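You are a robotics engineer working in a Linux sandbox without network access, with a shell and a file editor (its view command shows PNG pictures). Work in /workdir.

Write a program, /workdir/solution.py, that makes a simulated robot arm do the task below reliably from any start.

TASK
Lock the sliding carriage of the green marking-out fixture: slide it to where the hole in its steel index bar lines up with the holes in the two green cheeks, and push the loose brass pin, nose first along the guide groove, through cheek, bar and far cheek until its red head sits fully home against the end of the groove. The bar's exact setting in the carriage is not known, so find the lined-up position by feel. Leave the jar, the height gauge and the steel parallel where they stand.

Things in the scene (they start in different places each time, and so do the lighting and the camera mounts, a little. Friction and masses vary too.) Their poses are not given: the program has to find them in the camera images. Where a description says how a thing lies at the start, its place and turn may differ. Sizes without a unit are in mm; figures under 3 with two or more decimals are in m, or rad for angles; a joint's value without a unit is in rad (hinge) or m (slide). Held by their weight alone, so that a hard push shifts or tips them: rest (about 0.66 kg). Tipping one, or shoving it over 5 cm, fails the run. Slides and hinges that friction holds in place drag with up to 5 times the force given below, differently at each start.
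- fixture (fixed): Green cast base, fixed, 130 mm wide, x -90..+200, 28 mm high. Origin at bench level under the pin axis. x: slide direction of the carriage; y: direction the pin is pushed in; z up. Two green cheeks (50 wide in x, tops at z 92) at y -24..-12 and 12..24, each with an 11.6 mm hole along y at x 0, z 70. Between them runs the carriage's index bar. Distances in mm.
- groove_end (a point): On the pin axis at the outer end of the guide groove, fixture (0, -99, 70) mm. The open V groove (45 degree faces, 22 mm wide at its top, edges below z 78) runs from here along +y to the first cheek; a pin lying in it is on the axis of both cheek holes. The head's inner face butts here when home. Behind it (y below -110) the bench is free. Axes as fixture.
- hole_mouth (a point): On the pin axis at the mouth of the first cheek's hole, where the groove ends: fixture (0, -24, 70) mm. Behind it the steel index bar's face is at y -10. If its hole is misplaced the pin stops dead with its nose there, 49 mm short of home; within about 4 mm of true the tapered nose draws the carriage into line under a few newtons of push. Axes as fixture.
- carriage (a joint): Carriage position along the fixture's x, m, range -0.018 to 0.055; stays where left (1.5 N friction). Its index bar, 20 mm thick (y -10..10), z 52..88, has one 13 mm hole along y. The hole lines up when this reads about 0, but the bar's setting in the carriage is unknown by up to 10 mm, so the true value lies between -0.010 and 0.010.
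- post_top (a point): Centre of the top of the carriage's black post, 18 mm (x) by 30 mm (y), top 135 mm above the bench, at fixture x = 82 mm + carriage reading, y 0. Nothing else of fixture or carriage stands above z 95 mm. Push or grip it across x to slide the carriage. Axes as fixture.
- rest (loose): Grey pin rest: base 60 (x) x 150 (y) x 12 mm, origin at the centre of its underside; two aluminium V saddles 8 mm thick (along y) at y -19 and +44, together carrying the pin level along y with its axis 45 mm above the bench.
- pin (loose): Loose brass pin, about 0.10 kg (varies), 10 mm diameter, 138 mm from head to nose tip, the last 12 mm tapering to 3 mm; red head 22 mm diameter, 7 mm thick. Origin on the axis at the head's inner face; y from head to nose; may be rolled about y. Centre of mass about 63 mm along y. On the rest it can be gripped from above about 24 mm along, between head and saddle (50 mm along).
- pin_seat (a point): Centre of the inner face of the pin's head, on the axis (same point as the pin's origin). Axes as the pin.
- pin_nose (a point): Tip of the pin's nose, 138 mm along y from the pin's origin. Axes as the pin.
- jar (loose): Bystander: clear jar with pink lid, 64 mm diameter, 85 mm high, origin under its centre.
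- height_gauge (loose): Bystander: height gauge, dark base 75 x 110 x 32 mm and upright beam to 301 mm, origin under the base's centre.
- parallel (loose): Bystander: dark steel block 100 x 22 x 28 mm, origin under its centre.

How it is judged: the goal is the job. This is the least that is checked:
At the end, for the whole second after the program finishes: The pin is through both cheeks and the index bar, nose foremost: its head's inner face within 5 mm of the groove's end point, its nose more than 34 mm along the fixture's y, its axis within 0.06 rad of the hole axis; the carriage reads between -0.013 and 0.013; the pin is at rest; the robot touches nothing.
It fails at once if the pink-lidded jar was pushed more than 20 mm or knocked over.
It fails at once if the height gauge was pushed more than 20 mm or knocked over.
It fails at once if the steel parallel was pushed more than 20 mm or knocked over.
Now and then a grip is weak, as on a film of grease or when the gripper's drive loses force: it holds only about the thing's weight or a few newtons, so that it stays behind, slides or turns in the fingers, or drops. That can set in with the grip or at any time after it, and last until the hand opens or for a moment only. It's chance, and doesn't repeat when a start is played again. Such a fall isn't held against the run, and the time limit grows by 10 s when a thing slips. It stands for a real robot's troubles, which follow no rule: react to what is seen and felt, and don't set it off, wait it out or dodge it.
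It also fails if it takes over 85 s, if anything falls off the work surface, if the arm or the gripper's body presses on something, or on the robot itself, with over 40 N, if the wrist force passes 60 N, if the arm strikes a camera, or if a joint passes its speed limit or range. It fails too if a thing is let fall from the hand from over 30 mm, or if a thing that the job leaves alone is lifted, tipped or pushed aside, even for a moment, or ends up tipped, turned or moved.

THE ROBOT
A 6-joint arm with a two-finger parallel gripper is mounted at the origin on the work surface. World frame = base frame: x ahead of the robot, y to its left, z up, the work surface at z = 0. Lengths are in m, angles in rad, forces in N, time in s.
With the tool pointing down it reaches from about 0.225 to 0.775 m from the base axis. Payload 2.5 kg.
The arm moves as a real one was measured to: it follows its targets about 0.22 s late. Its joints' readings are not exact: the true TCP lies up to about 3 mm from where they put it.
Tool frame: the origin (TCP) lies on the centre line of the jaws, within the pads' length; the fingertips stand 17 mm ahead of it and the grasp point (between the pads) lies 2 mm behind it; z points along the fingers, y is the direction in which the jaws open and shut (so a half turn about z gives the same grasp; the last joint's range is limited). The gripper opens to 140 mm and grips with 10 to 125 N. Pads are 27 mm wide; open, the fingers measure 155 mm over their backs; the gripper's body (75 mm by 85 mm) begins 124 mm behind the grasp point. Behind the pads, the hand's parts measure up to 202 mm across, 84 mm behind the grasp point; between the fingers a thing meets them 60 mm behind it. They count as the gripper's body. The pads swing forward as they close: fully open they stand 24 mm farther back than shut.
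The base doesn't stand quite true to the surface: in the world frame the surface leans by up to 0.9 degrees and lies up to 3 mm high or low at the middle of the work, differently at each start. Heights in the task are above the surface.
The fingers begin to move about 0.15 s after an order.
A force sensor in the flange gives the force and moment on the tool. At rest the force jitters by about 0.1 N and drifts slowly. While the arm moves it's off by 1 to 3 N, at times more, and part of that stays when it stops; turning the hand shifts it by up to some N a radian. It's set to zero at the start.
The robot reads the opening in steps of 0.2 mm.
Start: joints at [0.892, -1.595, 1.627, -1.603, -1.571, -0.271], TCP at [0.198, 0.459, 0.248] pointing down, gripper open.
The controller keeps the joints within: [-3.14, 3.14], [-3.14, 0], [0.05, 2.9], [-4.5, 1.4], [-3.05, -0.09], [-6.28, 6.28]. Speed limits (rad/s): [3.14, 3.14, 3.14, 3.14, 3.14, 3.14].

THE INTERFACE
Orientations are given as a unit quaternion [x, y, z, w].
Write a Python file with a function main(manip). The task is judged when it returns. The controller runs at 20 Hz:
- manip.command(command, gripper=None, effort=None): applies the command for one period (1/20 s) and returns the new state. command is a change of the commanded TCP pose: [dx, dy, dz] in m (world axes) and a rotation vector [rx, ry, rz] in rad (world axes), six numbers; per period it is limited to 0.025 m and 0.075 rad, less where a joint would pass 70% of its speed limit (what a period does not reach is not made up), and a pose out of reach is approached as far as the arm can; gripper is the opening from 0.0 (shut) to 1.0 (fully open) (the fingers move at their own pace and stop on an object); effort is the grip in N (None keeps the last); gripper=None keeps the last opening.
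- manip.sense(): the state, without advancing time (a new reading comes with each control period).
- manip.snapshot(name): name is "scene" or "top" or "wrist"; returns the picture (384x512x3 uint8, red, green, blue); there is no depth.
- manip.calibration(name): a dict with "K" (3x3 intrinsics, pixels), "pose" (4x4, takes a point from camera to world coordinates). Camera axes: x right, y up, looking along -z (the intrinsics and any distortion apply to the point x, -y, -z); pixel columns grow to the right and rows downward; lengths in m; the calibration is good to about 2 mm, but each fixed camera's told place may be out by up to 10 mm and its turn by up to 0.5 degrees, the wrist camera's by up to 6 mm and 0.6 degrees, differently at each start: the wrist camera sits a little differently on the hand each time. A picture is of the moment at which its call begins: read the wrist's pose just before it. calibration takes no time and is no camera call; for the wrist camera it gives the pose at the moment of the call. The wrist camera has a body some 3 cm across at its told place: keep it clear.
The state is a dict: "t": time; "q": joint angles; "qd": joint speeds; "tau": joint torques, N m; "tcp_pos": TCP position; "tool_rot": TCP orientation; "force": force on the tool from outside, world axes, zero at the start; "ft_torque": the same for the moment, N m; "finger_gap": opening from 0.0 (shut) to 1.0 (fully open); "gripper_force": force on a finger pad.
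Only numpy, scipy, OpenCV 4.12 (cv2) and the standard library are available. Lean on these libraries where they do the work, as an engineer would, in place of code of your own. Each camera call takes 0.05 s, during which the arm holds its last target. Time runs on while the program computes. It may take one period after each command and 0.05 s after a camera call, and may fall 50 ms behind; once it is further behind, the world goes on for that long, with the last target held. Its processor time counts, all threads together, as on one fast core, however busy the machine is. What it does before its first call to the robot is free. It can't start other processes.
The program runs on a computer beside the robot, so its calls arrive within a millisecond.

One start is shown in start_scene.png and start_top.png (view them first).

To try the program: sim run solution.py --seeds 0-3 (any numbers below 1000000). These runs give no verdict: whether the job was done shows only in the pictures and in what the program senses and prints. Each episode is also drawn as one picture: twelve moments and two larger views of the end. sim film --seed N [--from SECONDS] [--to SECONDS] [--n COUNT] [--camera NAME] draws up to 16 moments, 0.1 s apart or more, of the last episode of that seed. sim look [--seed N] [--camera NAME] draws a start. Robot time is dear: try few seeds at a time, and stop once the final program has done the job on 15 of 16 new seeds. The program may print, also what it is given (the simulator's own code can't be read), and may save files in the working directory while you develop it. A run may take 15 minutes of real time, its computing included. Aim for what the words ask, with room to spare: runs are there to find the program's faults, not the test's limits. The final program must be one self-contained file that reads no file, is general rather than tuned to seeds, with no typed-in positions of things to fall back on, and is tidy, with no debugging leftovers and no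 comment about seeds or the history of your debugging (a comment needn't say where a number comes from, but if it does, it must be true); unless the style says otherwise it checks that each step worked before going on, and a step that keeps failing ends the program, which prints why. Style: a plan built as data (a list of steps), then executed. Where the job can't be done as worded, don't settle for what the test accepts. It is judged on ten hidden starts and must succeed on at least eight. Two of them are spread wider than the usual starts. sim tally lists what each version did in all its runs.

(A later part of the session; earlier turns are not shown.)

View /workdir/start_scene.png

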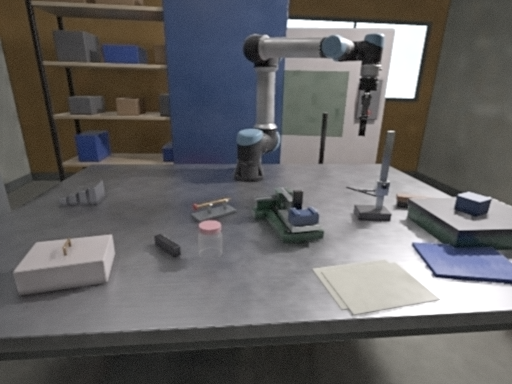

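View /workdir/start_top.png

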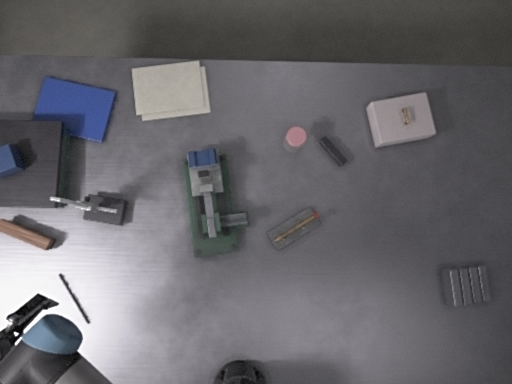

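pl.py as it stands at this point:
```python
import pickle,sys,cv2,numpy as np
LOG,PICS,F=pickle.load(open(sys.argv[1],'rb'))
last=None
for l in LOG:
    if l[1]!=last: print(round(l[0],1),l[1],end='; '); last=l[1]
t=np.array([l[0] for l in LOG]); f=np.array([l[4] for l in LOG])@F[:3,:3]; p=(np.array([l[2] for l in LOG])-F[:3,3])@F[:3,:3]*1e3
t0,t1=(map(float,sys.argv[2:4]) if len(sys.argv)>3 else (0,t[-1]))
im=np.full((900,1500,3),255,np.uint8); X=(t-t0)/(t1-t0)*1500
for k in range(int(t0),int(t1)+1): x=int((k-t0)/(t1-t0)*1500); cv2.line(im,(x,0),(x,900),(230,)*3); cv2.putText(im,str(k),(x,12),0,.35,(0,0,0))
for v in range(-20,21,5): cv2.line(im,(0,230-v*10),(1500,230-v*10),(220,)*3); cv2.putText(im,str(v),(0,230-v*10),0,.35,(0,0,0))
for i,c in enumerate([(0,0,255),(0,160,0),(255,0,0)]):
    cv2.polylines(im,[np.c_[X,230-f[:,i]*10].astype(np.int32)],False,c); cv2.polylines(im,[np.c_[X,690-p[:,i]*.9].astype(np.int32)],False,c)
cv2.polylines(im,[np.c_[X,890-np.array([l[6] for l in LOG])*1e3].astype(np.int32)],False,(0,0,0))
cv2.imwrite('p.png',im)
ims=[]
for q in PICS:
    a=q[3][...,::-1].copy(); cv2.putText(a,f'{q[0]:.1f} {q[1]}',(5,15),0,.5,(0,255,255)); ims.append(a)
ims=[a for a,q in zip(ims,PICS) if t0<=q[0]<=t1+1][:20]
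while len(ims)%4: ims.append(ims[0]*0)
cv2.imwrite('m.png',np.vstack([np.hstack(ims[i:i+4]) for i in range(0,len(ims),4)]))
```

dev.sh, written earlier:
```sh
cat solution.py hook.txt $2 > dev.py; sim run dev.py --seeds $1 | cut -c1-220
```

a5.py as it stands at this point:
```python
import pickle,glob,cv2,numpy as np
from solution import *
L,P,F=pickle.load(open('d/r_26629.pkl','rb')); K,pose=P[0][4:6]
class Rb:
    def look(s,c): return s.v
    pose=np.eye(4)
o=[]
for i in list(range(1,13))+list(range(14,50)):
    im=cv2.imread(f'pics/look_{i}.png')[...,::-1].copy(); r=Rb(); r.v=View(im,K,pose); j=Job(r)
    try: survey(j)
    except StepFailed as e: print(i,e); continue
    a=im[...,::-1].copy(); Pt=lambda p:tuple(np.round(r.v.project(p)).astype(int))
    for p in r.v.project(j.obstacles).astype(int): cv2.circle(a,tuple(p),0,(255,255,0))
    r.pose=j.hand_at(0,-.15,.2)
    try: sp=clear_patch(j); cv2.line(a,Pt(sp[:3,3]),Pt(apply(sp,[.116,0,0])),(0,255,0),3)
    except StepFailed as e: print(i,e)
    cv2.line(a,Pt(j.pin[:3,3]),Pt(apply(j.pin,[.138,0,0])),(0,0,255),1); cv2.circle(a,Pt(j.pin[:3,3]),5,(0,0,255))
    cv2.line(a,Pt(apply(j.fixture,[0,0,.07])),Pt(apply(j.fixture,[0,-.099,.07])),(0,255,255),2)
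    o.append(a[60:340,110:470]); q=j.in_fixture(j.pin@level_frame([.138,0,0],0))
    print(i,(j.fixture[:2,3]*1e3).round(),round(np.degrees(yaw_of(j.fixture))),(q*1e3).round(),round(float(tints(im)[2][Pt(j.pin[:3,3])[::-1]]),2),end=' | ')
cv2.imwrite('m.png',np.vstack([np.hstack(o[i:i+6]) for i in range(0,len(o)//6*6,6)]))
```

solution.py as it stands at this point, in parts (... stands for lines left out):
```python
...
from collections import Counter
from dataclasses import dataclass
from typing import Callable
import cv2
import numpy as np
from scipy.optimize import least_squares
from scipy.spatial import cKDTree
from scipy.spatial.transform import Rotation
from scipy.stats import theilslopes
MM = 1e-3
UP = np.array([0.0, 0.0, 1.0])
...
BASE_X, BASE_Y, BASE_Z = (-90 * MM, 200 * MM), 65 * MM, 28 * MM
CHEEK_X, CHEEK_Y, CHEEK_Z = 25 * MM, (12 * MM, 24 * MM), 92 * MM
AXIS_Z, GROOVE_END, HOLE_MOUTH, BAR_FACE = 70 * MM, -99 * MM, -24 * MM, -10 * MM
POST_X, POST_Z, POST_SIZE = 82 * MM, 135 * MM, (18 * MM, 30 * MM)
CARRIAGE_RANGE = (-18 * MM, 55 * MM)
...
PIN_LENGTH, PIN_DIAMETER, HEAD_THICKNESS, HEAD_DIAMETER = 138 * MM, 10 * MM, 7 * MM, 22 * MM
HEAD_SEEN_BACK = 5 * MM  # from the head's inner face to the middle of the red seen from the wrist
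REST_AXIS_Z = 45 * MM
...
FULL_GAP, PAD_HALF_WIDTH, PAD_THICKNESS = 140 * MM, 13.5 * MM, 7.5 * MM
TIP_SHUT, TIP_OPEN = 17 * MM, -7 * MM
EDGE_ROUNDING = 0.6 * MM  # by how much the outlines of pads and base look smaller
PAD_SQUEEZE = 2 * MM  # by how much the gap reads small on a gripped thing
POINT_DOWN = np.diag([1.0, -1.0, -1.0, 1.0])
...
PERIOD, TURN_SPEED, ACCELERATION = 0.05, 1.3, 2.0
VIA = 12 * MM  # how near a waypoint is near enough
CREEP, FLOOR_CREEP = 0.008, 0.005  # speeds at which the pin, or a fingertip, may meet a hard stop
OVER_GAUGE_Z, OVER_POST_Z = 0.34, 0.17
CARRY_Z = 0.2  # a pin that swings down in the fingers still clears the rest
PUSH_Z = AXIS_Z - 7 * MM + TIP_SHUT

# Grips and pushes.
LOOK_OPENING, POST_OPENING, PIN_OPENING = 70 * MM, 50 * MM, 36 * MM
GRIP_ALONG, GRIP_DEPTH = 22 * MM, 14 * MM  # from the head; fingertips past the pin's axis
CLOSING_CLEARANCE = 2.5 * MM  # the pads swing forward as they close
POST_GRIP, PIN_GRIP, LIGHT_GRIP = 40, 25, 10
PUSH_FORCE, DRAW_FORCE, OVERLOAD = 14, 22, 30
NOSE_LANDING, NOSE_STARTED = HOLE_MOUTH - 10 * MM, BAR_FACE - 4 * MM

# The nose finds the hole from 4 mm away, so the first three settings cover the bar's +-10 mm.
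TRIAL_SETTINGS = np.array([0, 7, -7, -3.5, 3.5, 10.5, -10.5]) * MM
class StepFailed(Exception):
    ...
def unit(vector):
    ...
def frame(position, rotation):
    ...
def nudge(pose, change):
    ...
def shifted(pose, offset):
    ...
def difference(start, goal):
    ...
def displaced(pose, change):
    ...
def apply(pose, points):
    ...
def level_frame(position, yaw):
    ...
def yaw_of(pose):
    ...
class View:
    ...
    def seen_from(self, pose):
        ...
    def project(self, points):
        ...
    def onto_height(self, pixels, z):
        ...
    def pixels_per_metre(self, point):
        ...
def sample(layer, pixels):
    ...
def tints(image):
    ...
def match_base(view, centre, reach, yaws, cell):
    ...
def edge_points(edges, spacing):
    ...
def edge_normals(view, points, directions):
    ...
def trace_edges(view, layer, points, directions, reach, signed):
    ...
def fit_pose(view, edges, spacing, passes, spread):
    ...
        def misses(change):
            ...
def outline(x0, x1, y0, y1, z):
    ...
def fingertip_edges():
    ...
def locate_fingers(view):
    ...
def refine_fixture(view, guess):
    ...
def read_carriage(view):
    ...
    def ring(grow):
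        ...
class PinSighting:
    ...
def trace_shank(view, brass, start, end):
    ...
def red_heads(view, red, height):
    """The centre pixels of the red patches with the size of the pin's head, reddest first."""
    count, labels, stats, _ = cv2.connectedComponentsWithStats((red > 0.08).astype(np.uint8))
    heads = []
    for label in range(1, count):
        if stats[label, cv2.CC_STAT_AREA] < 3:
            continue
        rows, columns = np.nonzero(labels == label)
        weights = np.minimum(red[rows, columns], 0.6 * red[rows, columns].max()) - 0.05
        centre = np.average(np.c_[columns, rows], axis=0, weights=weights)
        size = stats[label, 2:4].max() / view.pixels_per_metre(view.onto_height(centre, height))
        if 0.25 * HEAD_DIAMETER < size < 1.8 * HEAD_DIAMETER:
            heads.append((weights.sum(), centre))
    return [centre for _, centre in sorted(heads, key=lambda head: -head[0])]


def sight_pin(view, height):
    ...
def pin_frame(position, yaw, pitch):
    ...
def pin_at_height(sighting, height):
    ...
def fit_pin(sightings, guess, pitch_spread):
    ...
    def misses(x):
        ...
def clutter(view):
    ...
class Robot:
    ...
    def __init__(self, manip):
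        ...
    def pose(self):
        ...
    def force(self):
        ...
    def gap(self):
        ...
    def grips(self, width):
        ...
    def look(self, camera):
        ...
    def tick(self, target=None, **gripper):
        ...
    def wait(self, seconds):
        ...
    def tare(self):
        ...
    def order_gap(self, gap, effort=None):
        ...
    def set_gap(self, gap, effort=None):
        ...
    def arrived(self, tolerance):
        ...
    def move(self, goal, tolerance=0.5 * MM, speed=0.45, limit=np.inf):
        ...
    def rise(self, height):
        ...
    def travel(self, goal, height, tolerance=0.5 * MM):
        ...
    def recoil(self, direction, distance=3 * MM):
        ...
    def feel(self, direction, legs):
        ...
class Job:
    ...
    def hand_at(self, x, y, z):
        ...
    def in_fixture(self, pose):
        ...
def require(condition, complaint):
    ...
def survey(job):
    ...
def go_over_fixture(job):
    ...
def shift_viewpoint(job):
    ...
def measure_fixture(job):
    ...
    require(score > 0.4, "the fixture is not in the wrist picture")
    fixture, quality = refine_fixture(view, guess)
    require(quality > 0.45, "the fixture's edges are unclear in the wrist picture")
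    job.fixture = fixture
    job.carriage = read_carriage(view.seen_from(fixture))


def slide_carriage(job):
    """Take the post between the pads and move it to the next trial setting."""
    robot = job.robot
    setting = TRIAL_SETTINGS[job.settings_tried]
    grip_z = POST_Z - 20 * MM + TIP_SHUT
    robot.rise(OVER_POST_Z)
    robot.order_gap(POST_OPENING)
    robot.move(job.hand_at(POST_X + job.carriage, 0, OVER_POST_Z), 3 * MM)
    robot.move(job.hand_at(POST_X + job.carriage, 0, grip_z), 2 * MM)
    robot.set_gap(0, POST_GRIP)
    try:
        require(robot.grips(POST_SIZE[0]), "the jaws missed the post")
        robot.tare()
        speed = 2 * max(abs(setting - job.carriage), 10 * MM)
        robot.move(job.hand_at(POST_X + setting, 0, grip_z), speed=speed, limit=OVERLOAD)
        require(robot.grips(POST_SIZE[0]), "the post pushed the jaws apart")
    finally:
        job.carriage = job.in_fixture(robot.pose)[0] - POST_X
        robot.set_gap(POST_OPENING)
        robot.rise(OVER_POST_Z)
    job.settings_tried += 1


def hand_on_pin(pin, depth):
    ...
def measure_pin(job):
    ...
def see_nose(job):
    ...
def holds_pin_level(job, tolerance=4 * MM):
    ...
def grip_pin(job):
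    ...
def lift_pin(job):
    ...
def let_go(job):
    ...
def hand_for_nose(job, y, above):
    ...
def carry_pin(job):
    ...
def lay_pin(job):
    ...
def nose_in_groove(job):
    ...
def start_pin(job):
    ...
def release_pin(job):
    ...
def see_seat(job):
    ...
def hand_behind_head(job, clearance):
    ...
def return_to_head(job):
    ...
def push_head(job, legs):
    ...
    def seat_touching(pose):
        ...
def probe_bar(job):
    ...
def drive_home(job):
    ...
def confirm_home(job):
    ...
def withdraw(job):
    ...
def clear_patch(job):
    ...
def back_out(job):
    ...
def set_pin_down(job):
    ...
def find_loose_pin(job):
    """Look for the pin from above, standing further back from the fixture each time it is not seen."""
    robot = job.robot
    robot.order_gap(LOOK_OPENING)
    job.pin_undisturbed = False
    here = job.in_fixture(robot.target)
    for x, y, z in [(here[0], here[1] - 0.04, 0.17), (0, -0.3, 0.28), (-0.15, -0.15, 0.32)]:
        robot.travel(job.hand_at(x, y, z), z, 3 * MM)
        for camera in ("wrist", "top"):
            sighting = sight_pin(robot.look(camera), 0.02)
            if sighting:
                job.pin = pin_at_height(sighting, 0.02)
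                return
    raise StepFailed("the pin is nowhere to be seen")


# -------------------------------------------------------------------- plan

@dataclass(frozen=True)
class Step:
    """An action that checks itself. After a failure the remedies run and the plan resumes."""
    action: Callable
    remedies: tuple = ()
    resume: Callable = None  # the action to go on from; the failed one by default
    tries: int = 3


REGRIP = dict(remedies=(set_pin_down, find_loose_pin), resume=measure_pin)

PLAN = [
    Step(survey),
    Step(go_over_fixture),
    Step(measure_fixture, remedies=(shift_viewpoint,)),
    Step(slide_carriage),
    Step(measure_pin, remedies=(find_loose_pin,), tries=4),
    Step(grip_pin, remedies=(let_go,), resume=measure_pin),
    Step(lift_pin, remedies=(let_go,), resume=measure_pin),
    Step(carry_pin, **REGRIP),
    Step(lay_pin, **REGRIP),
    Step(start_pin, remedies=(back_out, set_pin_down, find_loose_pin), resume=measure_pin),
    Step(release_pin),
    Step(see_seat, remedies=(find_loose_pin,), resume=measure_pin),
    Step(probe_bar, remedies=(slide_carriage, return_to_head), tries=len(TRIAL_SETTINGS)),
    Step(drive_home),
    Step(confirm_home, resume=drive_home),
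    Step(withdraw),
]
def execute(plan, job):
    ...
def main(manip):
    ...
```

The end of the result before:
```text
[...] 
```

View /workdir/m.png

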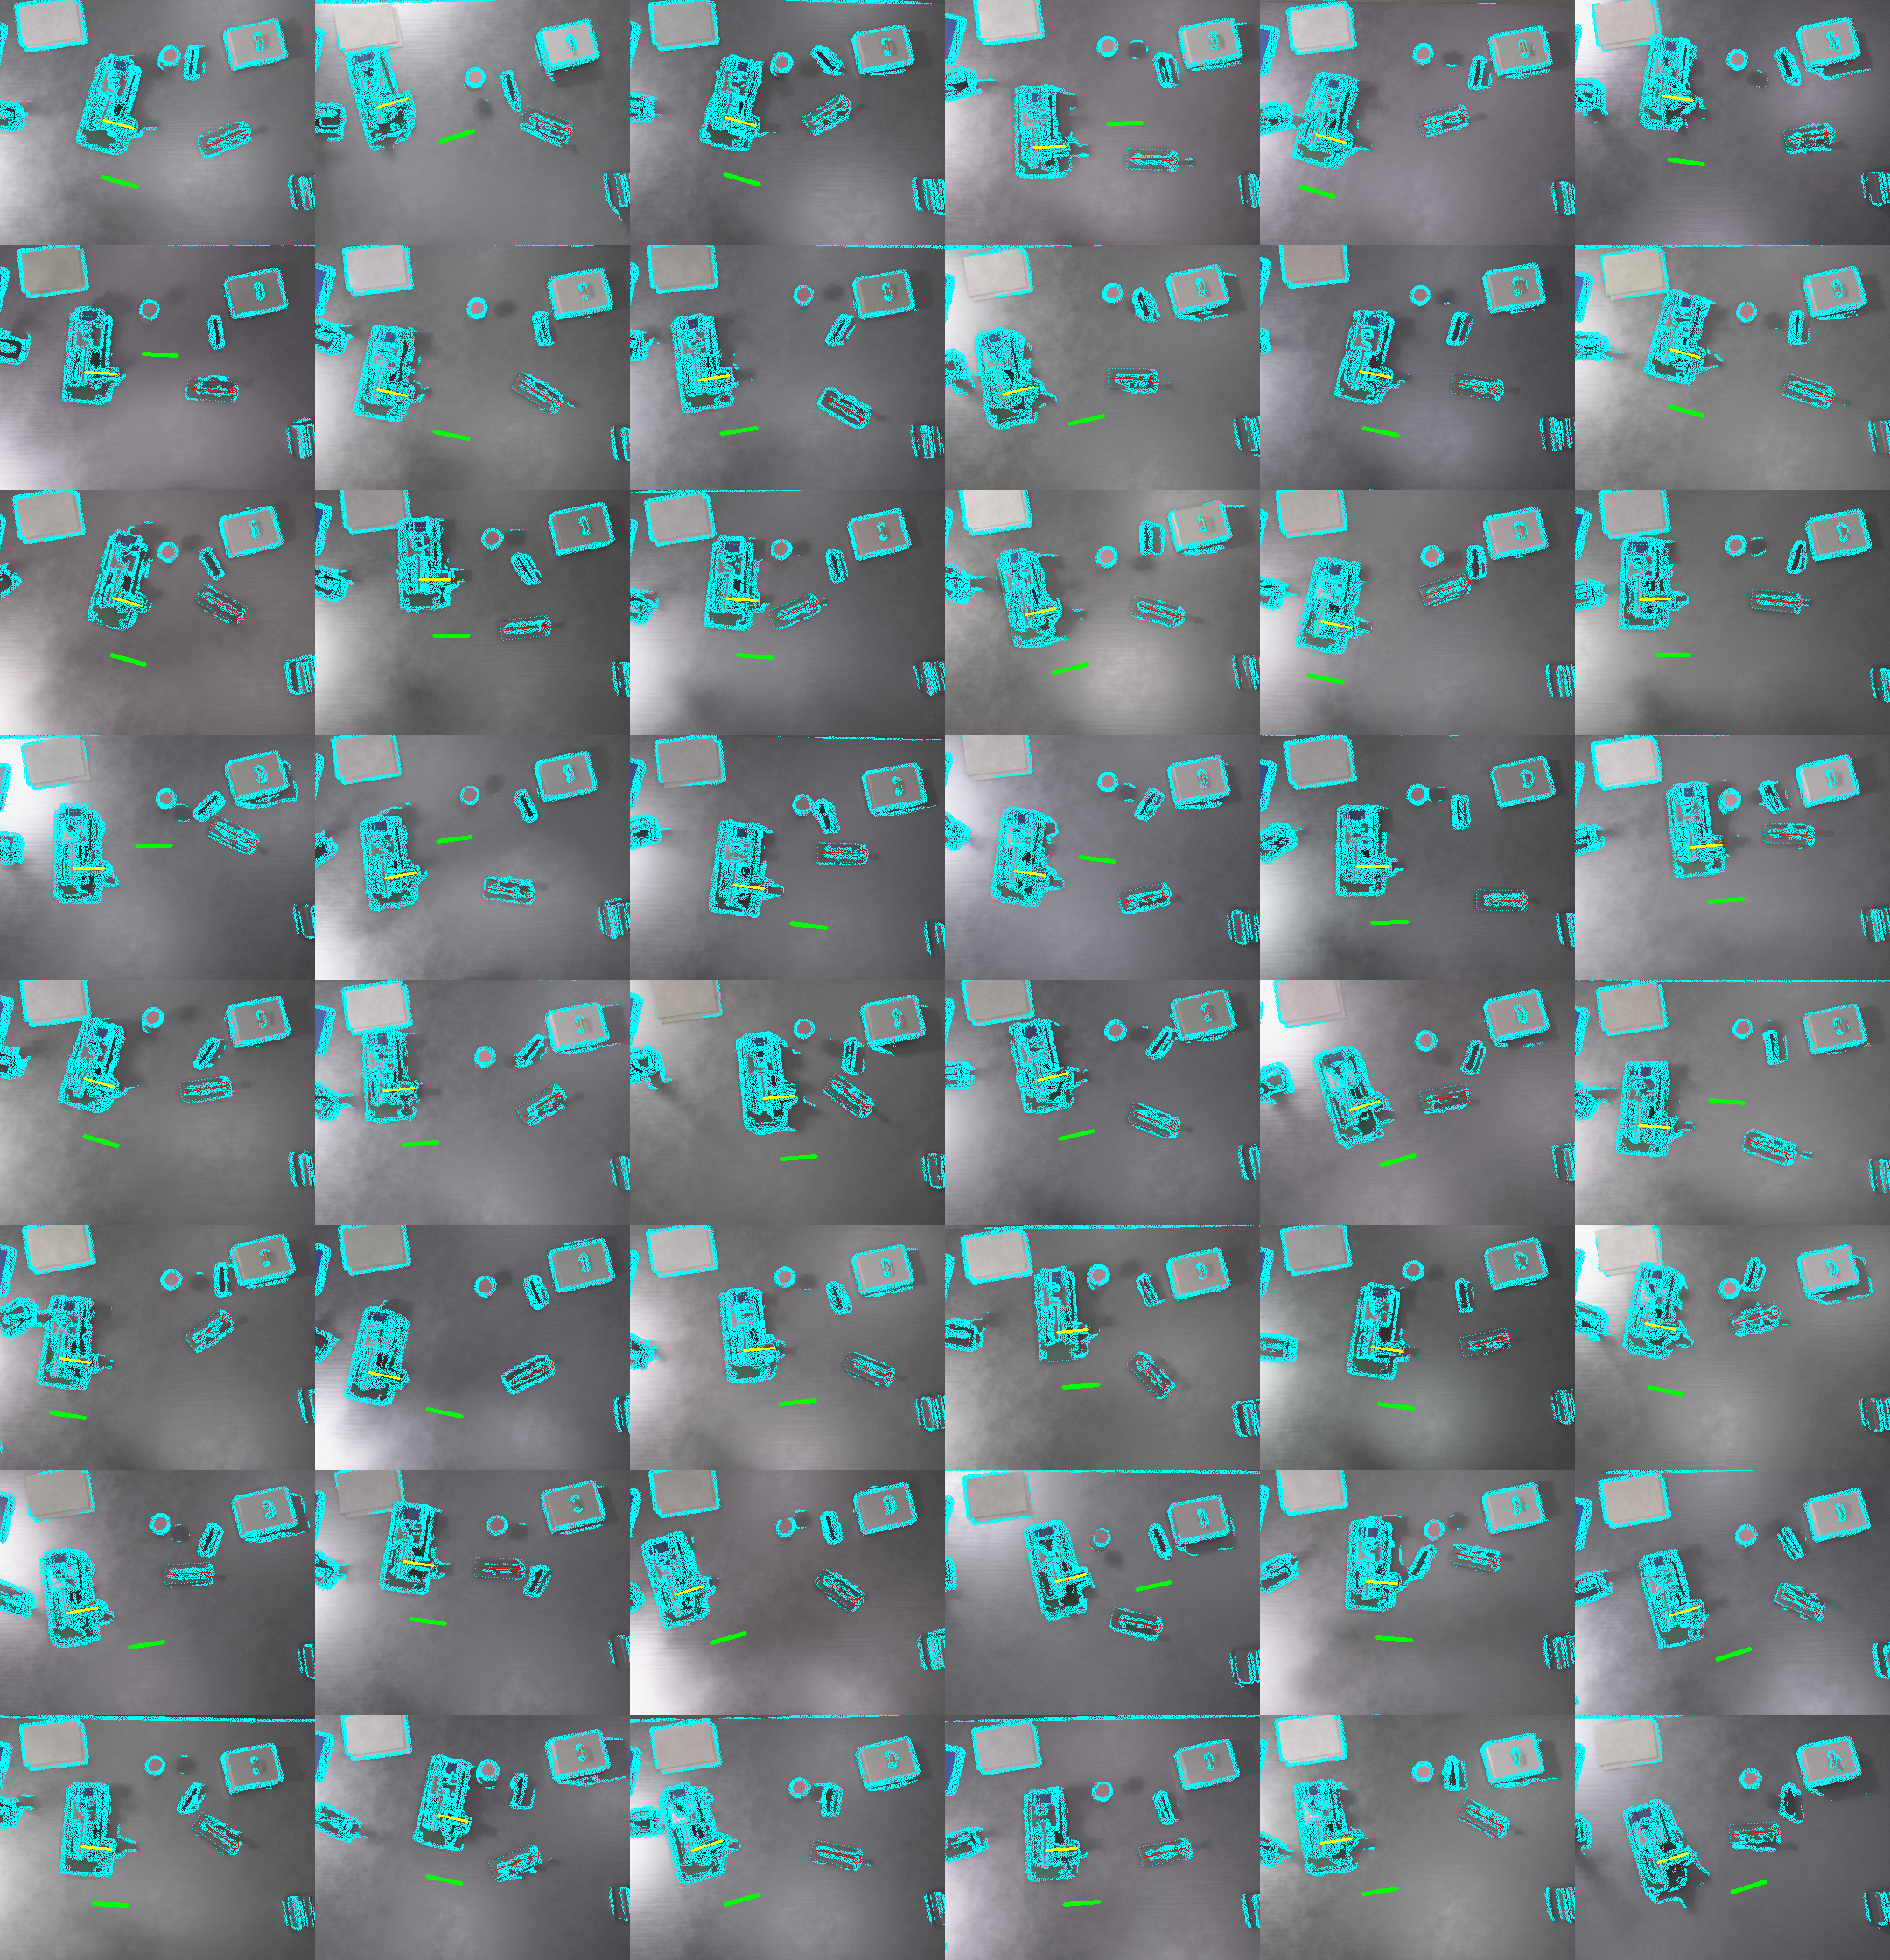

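```bash
cd /workdir; sed -i 's/(red > 0.08)/(red > 0.06)/; s/\.max()) - 0.05$/.max()) - 0.03/; s/22 \* MM, 14 \* MM  # from/22 * MM, 12 * MM  # from/; s/^CARRY_Z = 0.2 .*/CARRY_Z = 0.23  # a pin that swings down in the fingers still clears the rest and the jar/' solution.py
python3 - <<'E'
import pickle,cv2,numpy as np
from solution import *
L,P,F=pickle.load(open('d/r_26629.pkl','rb')); K,pose=P[0][4:6]; o=[]
for i in list(range(1,13))+list(range(14,50)):
    im=cv2.imread(f'pics/look_{i}.png')[...,::-1].copy(); v=View(im,K,pose); s=sight_pin(v,.045); u,w=s.head.round().astype(int); r=tints(im)[2][w-6:w+7,u-6:u+7]
    o.append((r.max(),(r>.06).sum(),np.linalg.norm(np.diff(v.onto_height([s.head,s.nose],.045),axis=0))))
print(np.min(o,0),np.max(o,0))
E
cat > inj.txt <<'E'

# fault imitation: (step, delay, gap mm, duration or None until the hand opens)
CASES={2:('carry_pin',1.2,10.15,0.35),3:('lift_pin',0,9.93,None),4:('carry_pin',1.0,9.9,None),5:('lay_pin',0.6,9.93,None)}
XS={2:532,3:415,4:481,5:603}
ST=dict(t0=None,done=False,on=False,case=None)
def inject(n,job):
    if n=='slide_carriage' and ST['case'] is None:
        ST['case']=CASES[min(XS,key=lambda k:abs(XS[k]-job.fixture[0,3]*1e3))]; print('CASE',ST['case'])
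    if ST['case'] and n==ST['case'][0] and ST['t0'] is None: ST['t0']=job.robot.state['t']+ST['case'][1]
_t2=Robot.tick
def tick2(self,target=None,**g):
    if ST['t0'] is not None and not ST['done'] and self.state['t']>=ST['t0']:
        _,_,gap,dur=ST['case']
        if g.get('gripper',0)>0.1: ST['done']=True
        elif dur and self.state['t']>ST['t0']+dur: ST['done']=True; g=dict(gripper=0.)
        else: g=dict(g,gripper=gap/140)
    _t2(self,target,**g)
Robot.tick=tick2
E
sh dev.sh 2-5 inj.txt
```

```text
[ 0.09241401 22.          0.13246607] [ 0.15823679 53.          0.14184922]
seed 2: ran (53.46 s, 0.06 s of it while the program computed)
  peaks (forces smoothed over 0.04 s; joint_speed as a share of its limit): {'wrist_N': 17.58, 'joint_speed': 0.49}
  printed:
    4.2 measure_fixture [532.4  69.2  -0.4] yaw -13.3 c 38.3 cam [-4.8  1.8  1.1]
    CASE ('carry_pin', 1.2, 10.15, 0.35)
    11.6 measure_pin [ 589.1 -330.8   42.4] yaw 122.3 pitch 0.0
    13.5 grip_pin nose [115.5  -0.3   5.1] gap 8.1
    14.1 lift_pin nose [113.7  -0.2   5.1] gap 7.1
    16.3 FAIL carry_pin: the pin slipped on the way nose None gap 0.0
    17.3 find_loose_pin [ 670.  -148.6   20. ] yaw 141.7 pitch -0.0
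    20.5 measure_pin [ 671.6 -151.2    9. ] yaw 141.6 pitch 2.7
         feel grip_pin 21.5 peak(tool) [ 1.8 -0.7 -4.7] [ 165.7 -172.2   30.6]
    24.3 FAIL grip_pin: the pin is not between the pads nose [115.5  -0.5  23.5] gap 0.2
    28.0 measure_pin [ 679.7 -140.6    8.3] yaw 144.8 pitch 3.0
         feel grip_pin 32.1 peak(tool) [ 4.3 -1.6 -8.5] [ 170.9 -161.5   18.9]
    33.9 grip_pin nose [115.3  -0.7  12.5] gap 7.9
    34.5 lift_pin nose [115.6  -0.5  12.5] gap 7.9
    37.1 carry_pin nose [116.   -1.1  12.5] gap 7.9
         feel lay_pin 9.1 peak(tool) [-0.6 -1.9 -3.2] [  -0.2 -149.5   83.4]
    41.1 lay_pin nose [116.5  -0.5  12.5] gap 7.9
         feel start_pin None peak(tool) [-0.8  0.1  0.8] 
    43.6 start_pin ng -33.6 ng -21.4
    44.8 see_seat seat -153.9
         feel probe_bar None peak(tool) [-2.  -0.5 -0. ] 
    48.1 probe_bar seat -139.5
         feel drive_home 40.8 peak(tool) [-18.   -0.3   1. ] [   0.1 -118.7   80.1]
    51.4 drive_home seat -98.2
    51.4 confirm_home seat -99.5
    The pin is home and the carriage is locked.
    d/r_48688.pkl
seed 3: ran (45.4 s, 0.05 s of it while the program computed)
  peaks (forces smoothed over 0.04 s; joint_speed as a share of its limit): {'wrist_N': 16.8, 'joint_speed': 0.46}
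  printed:
    3.9 measure_fixture [415.3 116.3  -4.9] yaw 2.9 c 22.8 cam [-0.4  0.3 -2.5]
    CASE ('lift_pin', 0, 9.93, None)
    11.6 measure_pin [ 383.1 -338.4   37.5] yaw 89.8 pitch -0.0
    13.5 grip_pin nose [116.1   0.5   5.1] gap 8.2
         feel lift_pin None peak(tool) [-0.8  1.2 -2.8] 
    16.1 FAIL lift_pin: the pin stayed behind or turned in the fingers nose [111.6   1.1   5.1] gap 9.9
    19.6 measure_pin [ 383.1 -338.1   38.6] yaw 89.7 pitch 1.0
         feel grip_pin None peak(tool) [0.4 1.2 0.3] 
    26.2 grip_pin nose [116.1   0.4   5.1] gap 8.1
    26.9 lift_pin nose [115.8   0.3   5.1] gap 8.1
    29.1 carry_pin nose [116.6  -0.3   5.1] gap 8.1
         feel lay_pin 9.3 peak(tool) [-0.4  1.  -2.8] [   0.1 -150.3   75.7]
    33.1 lay_pin nose [117.3   0.3   5.1] gap 8.1
         feel start_pin None peak(tool) [-1.2  0.6 -0.8] 
    35.6 start_pin ng -34.1 ng -21.2
    36.8 see_seat seat -153.4
         feel probe_bar None peak(tool) [-0.5  0.3 -0.8] 
    40.1 probe_bar seat -139.2
         feel drive_home 40.6 peak(tool) [-17.2  -0.2   3. ] [   0.  -118.9   80.2]
    43.4 drive_home seat -98.4
    43.4 confirm_home seat -99.3
    The pin is home and the carriage is locked.
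    d/r_29386.pkl
seed 4: ran (82.7 s, 0.05 s of it while the program computed)
  peaks (forces smoothed over 0.04 s; joint_speed as a share of its limit): {'wrist_N': 18.5, 'joint_speed': 0.45}
  printed:
    3.8 measure_fixture [481.2 216.1   2. ] yaw -13.6 c 38.3 cam [0.1 0.4 5. ]
    CASE ('carry_pin', 1.0, 9.9, None)
    11.4 measure_pin [ 560.8 -266.4   46.7] yaw 107.4 pitch 0.0
    13.3 grip_pin nose [116.1  -0.    5.1] gap 8.2
    13.9 lift_pin nose [113.8   0.1   5.1] gap 8.2
    16.3 FAIL carry_pin: the pin slipped on the way nose None gap 9.9
         feel set_pin_down None peak(tool) [-0.3 -0.9 -0.9] 
    24.3 find_loose_pin [ 701.8 -149.7   20. ] yaw -101.5 pitch 0.0
    29.6 measure_pin [ 713.6 -148.5   10.3] yaw -99.5 pitch 5.4
         feel grip_pin 29.1 peak(tool) [-0.1  2.1 -6.2] [ 313.2 -322.9   20.1]
    35.0 grip_pin nose [116.8  -0.8  15.5] gap 7.9
    35.5 lift_pin nose [116.8  -0.8  15.5] gap 7.9
    40.4 carry_pin nose [117.8  -1.1  15.5] gap 7.9
         feel lay_pin None peak(tool) [0.2 0.1 1.3] 
    45.0 lay_pin nose [119.8  -1.   15.5] gap 7.9
         feel start_pin 11.9 peak(tool) [-11.   -0.1   0.1] [  -0.1 -138.9   85.3]
    46.8 FAIL start_pin: the nose met the cheek beside its hole ng -32.0
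         feel set_pin_down 3.6 peak(tool) [ 0.9 -0.7 -6. ] [-100.1 -320.1   25.4]
    55.6 find_loose_pin [302.9 -92.7  20. ] yaw 76.5 pitch -0.0
    57.8 measure_pin [303.3 -91.9  15.2] yaw 76.6 pitch 3.8
         feel grip_pin 31.9 peak(tool) [  0.7  -5.  -15.7] [-100.8 -318.6   20.1]
    63.6 grip_pin nose [115.7  -0.5  12.6] gap 7.9
    64.2 lift_pin nose [115.9  -0.4  12.6] gap 7.9
    66.3 carry_pin nose [116.6  -0.9  12.6] gap 7.9
         feel lay_pin 11.5 peak(tool) [-0.5 -1.3 -2.6] [  -0.  -149.7   81.1]
    70.5 lay_pin nose [117.9  -0.4  12.6] gap 7.9
         feel start_pin None peak(tool) [-0.2 -1.4 -1. ] 
    73.0 start_pin ng -33.4 ng -20.9
    74.2 see_seat seat -152.3
         feel probe_bar None peak(tool) [ 0.2 -0.6  0.6] 
    77.5 probe_bar seat -139.3
         feel drive_home 40.3 peak(tool) [-18.   -2.   -6.2] [   0.3 -119.2   80.1]
    80.7 drive_home seat -98.7
    80.7 confirm_home seat -98.6
    The pin is home and the carriage is locked.
    d/r_27692.pkl
seed 5: ran (55.41 s, 0.06 s of it while the program computed)
  peaks (forces smoothed over 0.04 s; joint_speed as a share of its limit): {'wrist_N': 16.55, 'joint_speed': 0.33}
  printed:
    4.3 measure_fixture [603.1  98.9  -0.3] yaw -7.1 c 24.3 cam [4.  1.7 2.8]
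    CASE ('lay_pin', 0.6, 9.93, None)
    12.3 measure_pin [ 473.1 -456.    38.5] yaw 99.0 pitch -0.0
    14.2 grip_pin nose [115.9  -0.1   5.1] gap 8.1
    14.8 lift_pin nose [115.7   0.3   5.1] gap 8.1
    17.4 carry_pin nose [115.7  -0.2   5.1] gap 8.1
    19.3 FAIL lay_pin: the pin slipped over the groove nose None gap 9.9
         feel set_pin_down None peak(tool) [0.1 0.9 0.3] 
    28.4 find_loose_pin [ 566.4 -148.2   20. ] yaw 84.2 pitch -0.0
    30.9 measure_pin [ 571.3 -153.1    7.7] yaw 83.0 pitch 2.1
         feel grip_pin 33.0 peak(tool) [ 1.6 -2.5 -7. ] [  -0.3 -231.3   21.9]
    37.0 grip_pin nose [115.5   0.4  11.6] gap 7.9
    37.6 lift_pin nose [116.6   0.4  11.6] gap 7.9
    39.3 carry_pin nose [116.    0.2  11.6] gap 7.9
         feel lay_pin 7.9 peak(tool) [-0.5 -1.2 -2.4] [  -0.  -149.7   83.7]
    43.1 lay_pin nose [117.1   0.1  11.6] gap 7.9
         feel start_pin None peak(tool) [-0.8  0.4 -0.7] 
    45.6 start_pin ng -33.9 ng -20.8
    46.8 see_seat seat -153.3
         feel probe_bar None peak(tool) [-1.2 -0.4  0.9] 
    50.1 probe_bar seat -139.2
         feel drive_home 40.7 peak(tool) [-17.7  -1.3   0.3] [   0.1 -118.8   80.1]
    53.4 drive_home seat -98.3
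    53.4 confirm_home seat -99.5
    The pin is home and the carriage is locked.
    d/r_52869.pkl
seed 2 drawn, picture: /workdir/pics/film_23_2.png
seed 3 drawn, picture: /workdir/pics/film_23_3.png
seed 4 drawn, picture: /workdir/pics/film_23_4.png
seed 5 drawn, picture: /workdir/pics/film_23_5.png
4 run
```

```bash
cd /workdir; sim film --seed 4 --from 14.5 --to 23.5 --n 16; sim film --seed 5 --from 17.5 --to 28 --n 16; python3 - <<'E'
import pickle
for k,a,b in((48688,13,15.8),(27692,12.8,15.5)):
    L,P,F=pickle.load(open(f'd/r_{k}.pkl','rb'))
    for l in L:
        if a<l[0]<b: print(round(l[0],2),l[1][:5],round(l[2][2]*1e3),round(l[6]*1e3,1),round(l[7],1),l[4].round(1),l[5].round(2))
    print()
E
python3 pl.py d/r_27692.pkl 13 64
```

```text
picture: /workdir/pics/part_0_4.png
picture: /workdir/pics/part_1_5.png
13.01 grip_ 50 36.0 0.0 [-0.8  2.  -3.7] [-0.02 -0.01  0.02]
13.06 grip_ 49 36.0 0.0 [-0.5  1.8 -3.6] [-0.02  0.    0.03]
13.11 grip_ 49 36.0 0.0 [-0.4  1.5 -3.1] [-0.02 -0.    0.02]
13.16 grip_ 48 36.0 0.0 [-1.1  1.6 -3.2] [-0.01 -0.01  0.02]
13.21 grip_ 48 36.0 0.0 [-1.   1.6 -3.2] [-0.01 -0.01  0.02]
13.26 grip_ 48 36.0 0.0 [-1.1  1.9 -2.8] [-0.02 -0.01  0.03]
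13.31 grip_ 48 36.0 0.0 [-1.1  1.7 -3.1] [-0.01 -0.    0.03]
13.36 grip_ 48 26.0 0.0 [-1.   1.6 -2.8] [-0.02 -0.01  0.02]
13.41 grip_ 47 13.6 0.0 [-1.   1.6 -3.1] [-0.01 -0.01  0.03]
13.46 grip_ 47 8.1 26.7 [-0.8  1.8 -2.1] [ 0.16 -0.11 -0.01]
13.51 grip_ 47 8.1 26.7 [-0.9  2.1 -2.1] [ 0.14 -0.09 -0.01]
13.61 lift_ 47 8.1 26.7 [-0.8  1.8 -2.8] [ 0.09 -0.17 -0.  ]
13.66 lift_ 48 8.1 26.7 [-0.4  1.9 -3.3] [ 0.04 -0.22 -0.01]
13.71 lift_ 48 9.5 6.7 [-1.1  1.6 -4.4] [ 0.03 -0.12 -0.01]
13.76 lift_ 49 9.5 5.4 [-0.3  1.6 -5.1] [ 0.05 -0.13 -0.02]
13.81 lift_ 52 9.5 5.1 [-0.3  1.9 -4.3] [ 0.08 -0.15 -0.  ]
13.86 lift_ 55 9.5 4.8 [-0.4  1.4 -4.5] [ 0.05 -0.11 -0.02]
13.91 lift_ 58 9.5 4.6 [-0.5  2.  -3.9] [ 0.05 -0.1   0.  ]
13.96 lift_ 60 7.1 29.4 [-0.7  2.5 -4.3] [-0.03 -0.06  0.02]
14.01 lift_ 62 7.1 29.3 [-1.5  1.4 -4.9] [-0.05 -0.02  0.03]
14.06 lift_ 63 7.1 29.3 [-0.8  1.6 -4.7] [-0.05 -0.01  0.02]
14.11 lift_ 64 7.1 29.3 [-0.4  2.  -4.7] [-0.05 -0.02  0.03]
14.21 carry 65 7.1 29.3 [-0.7  1.8 -4.8] [-0.05 -0.02  0.02]
14.26 carry 65 7.1 29.3 [-0.5  1.9 -5.2] [-0.06 -0.02  0.03]
14.31 carry 66 7.1 29.3 [-0.3  2.4 -5.8] [-0.06 -0.03  0.03]
14.36 carry 68 7.1 29.3 [-0.8  1.4 -6.1] [-0.06 -0.02  0.02]
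14.41 carry 73 7.1 29.3 [-0.5  1.6 -6.4] [-0.05 -0.02  0.03]
14.46 carry 81 7.1 29.3 [-0.8  2.2 -7. ] [-0.05 -0.01  0.02]
14.51 carry 91 7.1 29.3 [-1.1  1.6 -6.8] [-0.06 -0.02  0.02]
14.56 carry 105 7.1 29.3 [-1.4  2.7 -6.4] [-0.06 -0.03  0.03]
14.61 carry 120 7.1 29.3 [-0.7  2.1 -5.8] [-0.05 -0.02  0.02]
14.66 carry 136 7.1 29.3 [-0.6  3.2 -4.2] [-0.06 -0.03  0.02]
14.71 carry 153 7.1 29.3 [-0.3  2.7 -4.8] [-0.07 -0.03  0.03]
14.76 carry 170 7.1 29.3 [-1.4  2.1 -3.5] [-0.06 -0.03  0.03]
14.81 carry 185 7.1 29.3 [-0.7  1.7 -3.4] [-0.06 -0.03  0.02]
14.86 carry 198 7.1 29.3 [-1.   2.2 -2.9] [-0.05 -0.03  0.03]
14.91 carry 208 7.1 29.3 [-1.5  2.  -3. ] [-0.06 -0.01  0.02]
14.96 carry 216 7.1 29.3 [-1.6  1.5 -3.1] [-0.04 -0.01  0.03]
15.01 carry 221 7.1 29.3 [-1.4  1.8 -3.4] [-0.03 -0.01  0.03]
15.06 carry 224 7.1 29.3 [-1.2  2.1 -3.9] [-0.05 -0.01  0.04]
15.11 carry 226 7.1 29.3 [-1.8  1.9 -4.3] [-0.07 -0.03  0.03]
15.16 carry 227 7.1 29.3 [-1.2  1.6 -4.4] [-0.13 -0.05  0.04]
15.21 carry 228 7.1 29.3 [-0.3  1.4 -4.9] [-0.18 -0.05  0.02]
15.26 carry 229 7.1 29.3 [-1.   0.7 -4.9] [-0.22 -0.08  0.03]
15.31 carry 229 7.1 29.3 [-0.5  0.5 -3.8] [-0.23 -0.07  0.03]
15.36 carry 229 7.1 29.3 [-0.9  1.2 -3.8] [-0.24 -0.07  0.03]
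15.41 carry 230 7.1 29.3 [-0.1  0.2 -3.9] [-0.23 -0.08  0.03]
15.46 carry 230 7.1 29.3 [-0.8  0.2 -4. ] [-0.21 -0.08  0.02]
15.51 carry 230 10.1 0.0 [-1.3  1.1 -3.1] [-0.13 -0.04  0.01]
15.56 carry 231 10.1 0.0 [-1.1  0.1 -3.4] [-0.11 -0.03  0.01]
15.61 carry 231 10.1 0.0 [-0.5 -0.1 -2.8] [-0.08 -0.02  0.01]
15.66 carry 231 10.1 0.0 [ 0.4  0.9 -3.2] [-0.05 -0.02  0.02]
15.71 carry 231 10.1 0.0 [-0.2  0.8 -2.8] [-0.01 -0.02  0.01]
15.76 carry 232 10.1 0.0 [-0.1  2.3 -2.4] [0.01 0.01 0.02]

12.85 grip_ 54 36.0 0.0 [ 1.  -1.3 -3.5] [-0.07 -0.1   0.  ]
12.9 grip_ 53 36.0 0.0 [ 1.1 -1.1 -3.4] [-0.04 -0.09  0.01]
12.95 grip_ 53 36.0 0.0 [ 0.8 -1.2 -3.4] [-0.06 -0.09 -0.  ]
13.0 grip_ 52 36.0 0.0 [ 1.  -1.1 -3.1] [-0.06 -0.09  0.01]
13.05 grip_ 52 36.0 0.0 [ 0.7 -1.  -3. ] [-0.06 -0.09  0.01]
13.1 grip_ 52 36.0 0.0 [ 0.9 -1.  -3.4] [-0.05 -0.09  0.  ]
13.15 grip_ 52 26.0 0.0 [ 0.9 -1.  -3.3] [-0.06 -0.1  -0.  ]
13.2 grip_ 52 13.6 0.0 [ 1.1 -0.9 -3. ] [-0.05 -0.09  0.01]
13.25 grip_ 52 8.2 26.8 [ 1.9 -0.6 -2.2] [ 0.1  -0.33 -0.03]
13.3 grip_ 52 8.2 26.8 [ 1.7 -0.7 -2.2] [ 0.1  -0.33 -0.03]
13.4 lift_ 52 8.2 26.8 [ 1.7 -0.8 -2.1] [ 0.1  -0.31 -0.03]
13.45 lift_ 52 8.2 26.7 [ 2.3 -0.9 -3.4] [ 0.   -0.45 -0.05]
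13.5 lift_ 52 8.2 26.7 [ 1.1 -1.1 -4.8] [-0.05 -0.22 -0.03]
13.55 lift_ 54 8.2 26.6 [ 1.5 -1.1 -5.2] [-0.01 -0.2  -0.03]
13.6 lift_ 56 8.2 26.4 [ 1.2 -0.7 -4.8] [-0.   -0.17 -0.02]
13.65 lift_ 59 8.2 26.2 [ 1.2 -0.5 -5.1] [-0.07 -0.17 -0.01]
13.7 lift_ 62 8.2 26.2 [ 0.9 -0.7 -4.9] [-0.09 -0.1   0.  ]
13.75 lift_ 65 8.2 26.2 [ 1.2 -1.7 -4.9] [-0.1  -0.11 -0.  ]
13.8 lift_ 66 8.2 26.2 [ 1.3 -1.2 -4.9] [-0.08 -0.11  0.01]
13.85 lift_ 68 8.2 26.2 [ 1.4 -1.1 -4.9] [-0.08 -0.11  0.02]
13.9 lift_ 68 8.2 26.2 [ 1.3 -0.8 -4.9] [-0.08 -0.1   0.01]
14.0 carry 69 8.2 26.2 [ 1.5 -0.9 -4.8] [-0.08 -0.12  0.01]
14.05 carry 69 8.2 26.2 [ 1.4 -1.1 -5.2] [-0.1  -0.12  0.01]
14.1 carry 70 8.2 26.2 [ 1.4 -0.9 -5.9] [-0.11 -0.1   0.01]
14.15 carry 73 8.2 26.2 [ 1.5 -0.9 -6.3] [-0.1  -0.09  0.01]
14.2 carry 77 8.2 26.2 [ 1.  -1.5 -6.4] [-0.08 -0.1   0.01]
14.25 carry 85 8.2 26.2 [ 1.5 -1.4 -7.2] [-0.08 -0.09  0.01]
14.3 carry 95 8.2 26.2 [ 0.4 -0.8 -7.3] [-0.08 -0.09  0.  ]
14.35 carry 108 8.2 26.2 [ 0.6 -0.8 -6.5] [-0.08 -0.1   0.01]
14.4 carry 123 8.2 26.2 [ 2.3 -2.1 -5.9] [-0.09 -0.11  0.01]
14.45 carry 139 8.2 26.2 [ 1.4 -2.6 -4.3] [-0.09 -0.12  0.01]
14.5 carry 155 8.2 26.2 [ 1.  -2.2 -3.2] [-0.1  -0.11  0.  ]
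14.55 carry 172 8.2 26.2 [ 1.5 -1.  -3.6] [-0.1  -0.13  0.  ]
14.6 carry 186 8.2 26.2 [ 1.  -1.9 -3.6] [-0.1  -0.13  0.  ]
14.65 carry 199 8.2 26.2 [ 1.5 -0.7 -3.1] [-0.07 -0.11  0.  ]
14.7 carry 209 8.2 26.2 [ 0.2 -1.  -3.8] [-0.08 -0.09  0.02]
14.75 carry 216 8.2 26.2 [ 1.4 -1.5 -3.8] [-0.09 -0.1   0.01]
14.8 carry 221 8.2 26.2 [ 1.4 -1.8 -3.5] [-0.09 -0.1   0.  ]
14.85 carry 224 8.2 26.2 [ 1.  -1.4 -4.4] [-0.08 -0.09  0.02]
14.9 carry 226 8.2 26.2 [ 1.4 -1.2 -5.1] [-0.11 -0.1   0.01]
14.95 carry 227 8.2 26.2 [ 1.4 -2.1 -5. ] [-0.18 -0.12  0.  ]
15.0 carry 228 8.2 26.2 [ 1.3 -2.5 -4.9] [-0.22 -0.12  0.01]
15.05 carry 229 8.2 26.2 [ 1.6 -3.1 -4.8] [-0.27 -0.16  0.01]
15.1 carry 229 9.9 1.4 [ 1.5 -2.4 -4.8] [-0.26 -0.15  0.02]
15.15 carry 230 9.9 0.8 [ 1.4 -2.3 -5.3] [-0.22 -0.14  0.  ]
15.2 carry 230 9.9 0.8 [ 1.7 -2.8 -4.6] [-0.15 -0.13 -0.  ]
15.25 carry 231 9.9 1.2 [ 2.  -2.8 -4.7] [-0.15 -0.15  0.01]
15.3 carry 231 9.9 0.1 [ 2.  -1.4 -4.1] [-0.16 -0.13  0.02]
15.35 carry 232 9.9 0.0 [ 1.4 -3.4 -4. ] [-0.18 -0.12  0.01]
15.4 carry 232 9.9 0.0 [ 1.5 -3.1 -3.7] [-0.15 -0.11 -0.  ]
15.45 carry 233 9.9 0.0 [ 0.5 -1.2 -2.7] [-0.13 -0.1   0.01]

0.1 go_over_fixture; 3.9 slide_carriage; 8.8 measure_pin; 11.5 grip_pin; 13.4 lift_pin; 14.0 carry_pin; 16.4 set_pin_down; 22.9 find_loose_pin; 24.4 measure_pin; 29.8 grip_pin; 35.0 lift_pin; 35.6 carry_pin; 40.5 lay_pin; 45.0 start_pin; 46.9 back_out; 47.6 set_pin_down; 54.3 find_loose_pin; 55.7 measure_pin; 57.9 grip_pin; 63.8 lift_pin; 64.3 carry_pin; 66.4 lay_pin; 70.7 start_pin; 73.2 release_pin; 74.3 probe_bar; 77.5 drive_home; 80.8 withdraw;
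```

View /workdir/pics/part_0_4.png

```bash
cd /workdir; sim film --seed 2 --from 15.4 --to 25 --n 16 --camera wrist; sim film --seed 4 --from 47 --to 55 --n 16
```

View /workdir/pics/part_2_2.png

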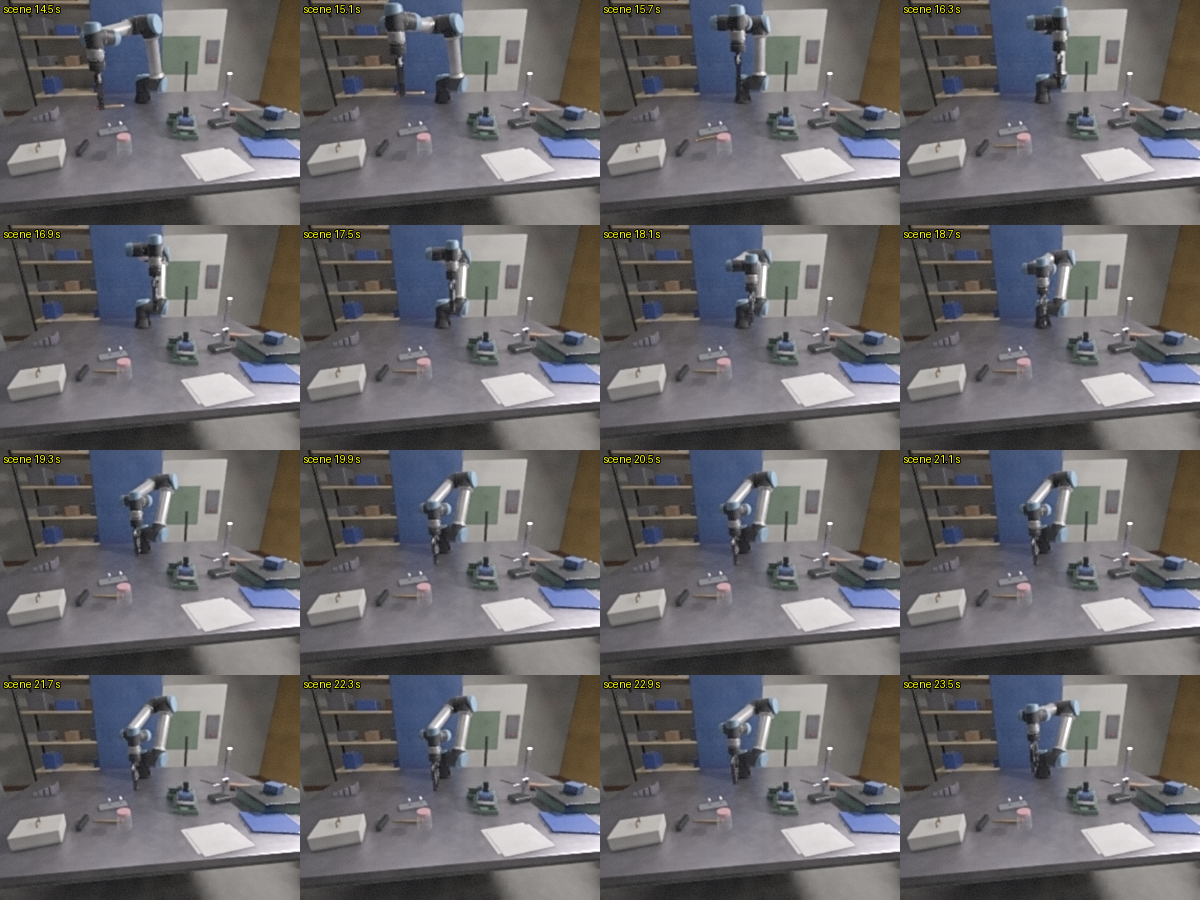

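```text
picture: /workdir/pics/part_2_2.png
picture: /workdir/pics/part_3_4.png
```

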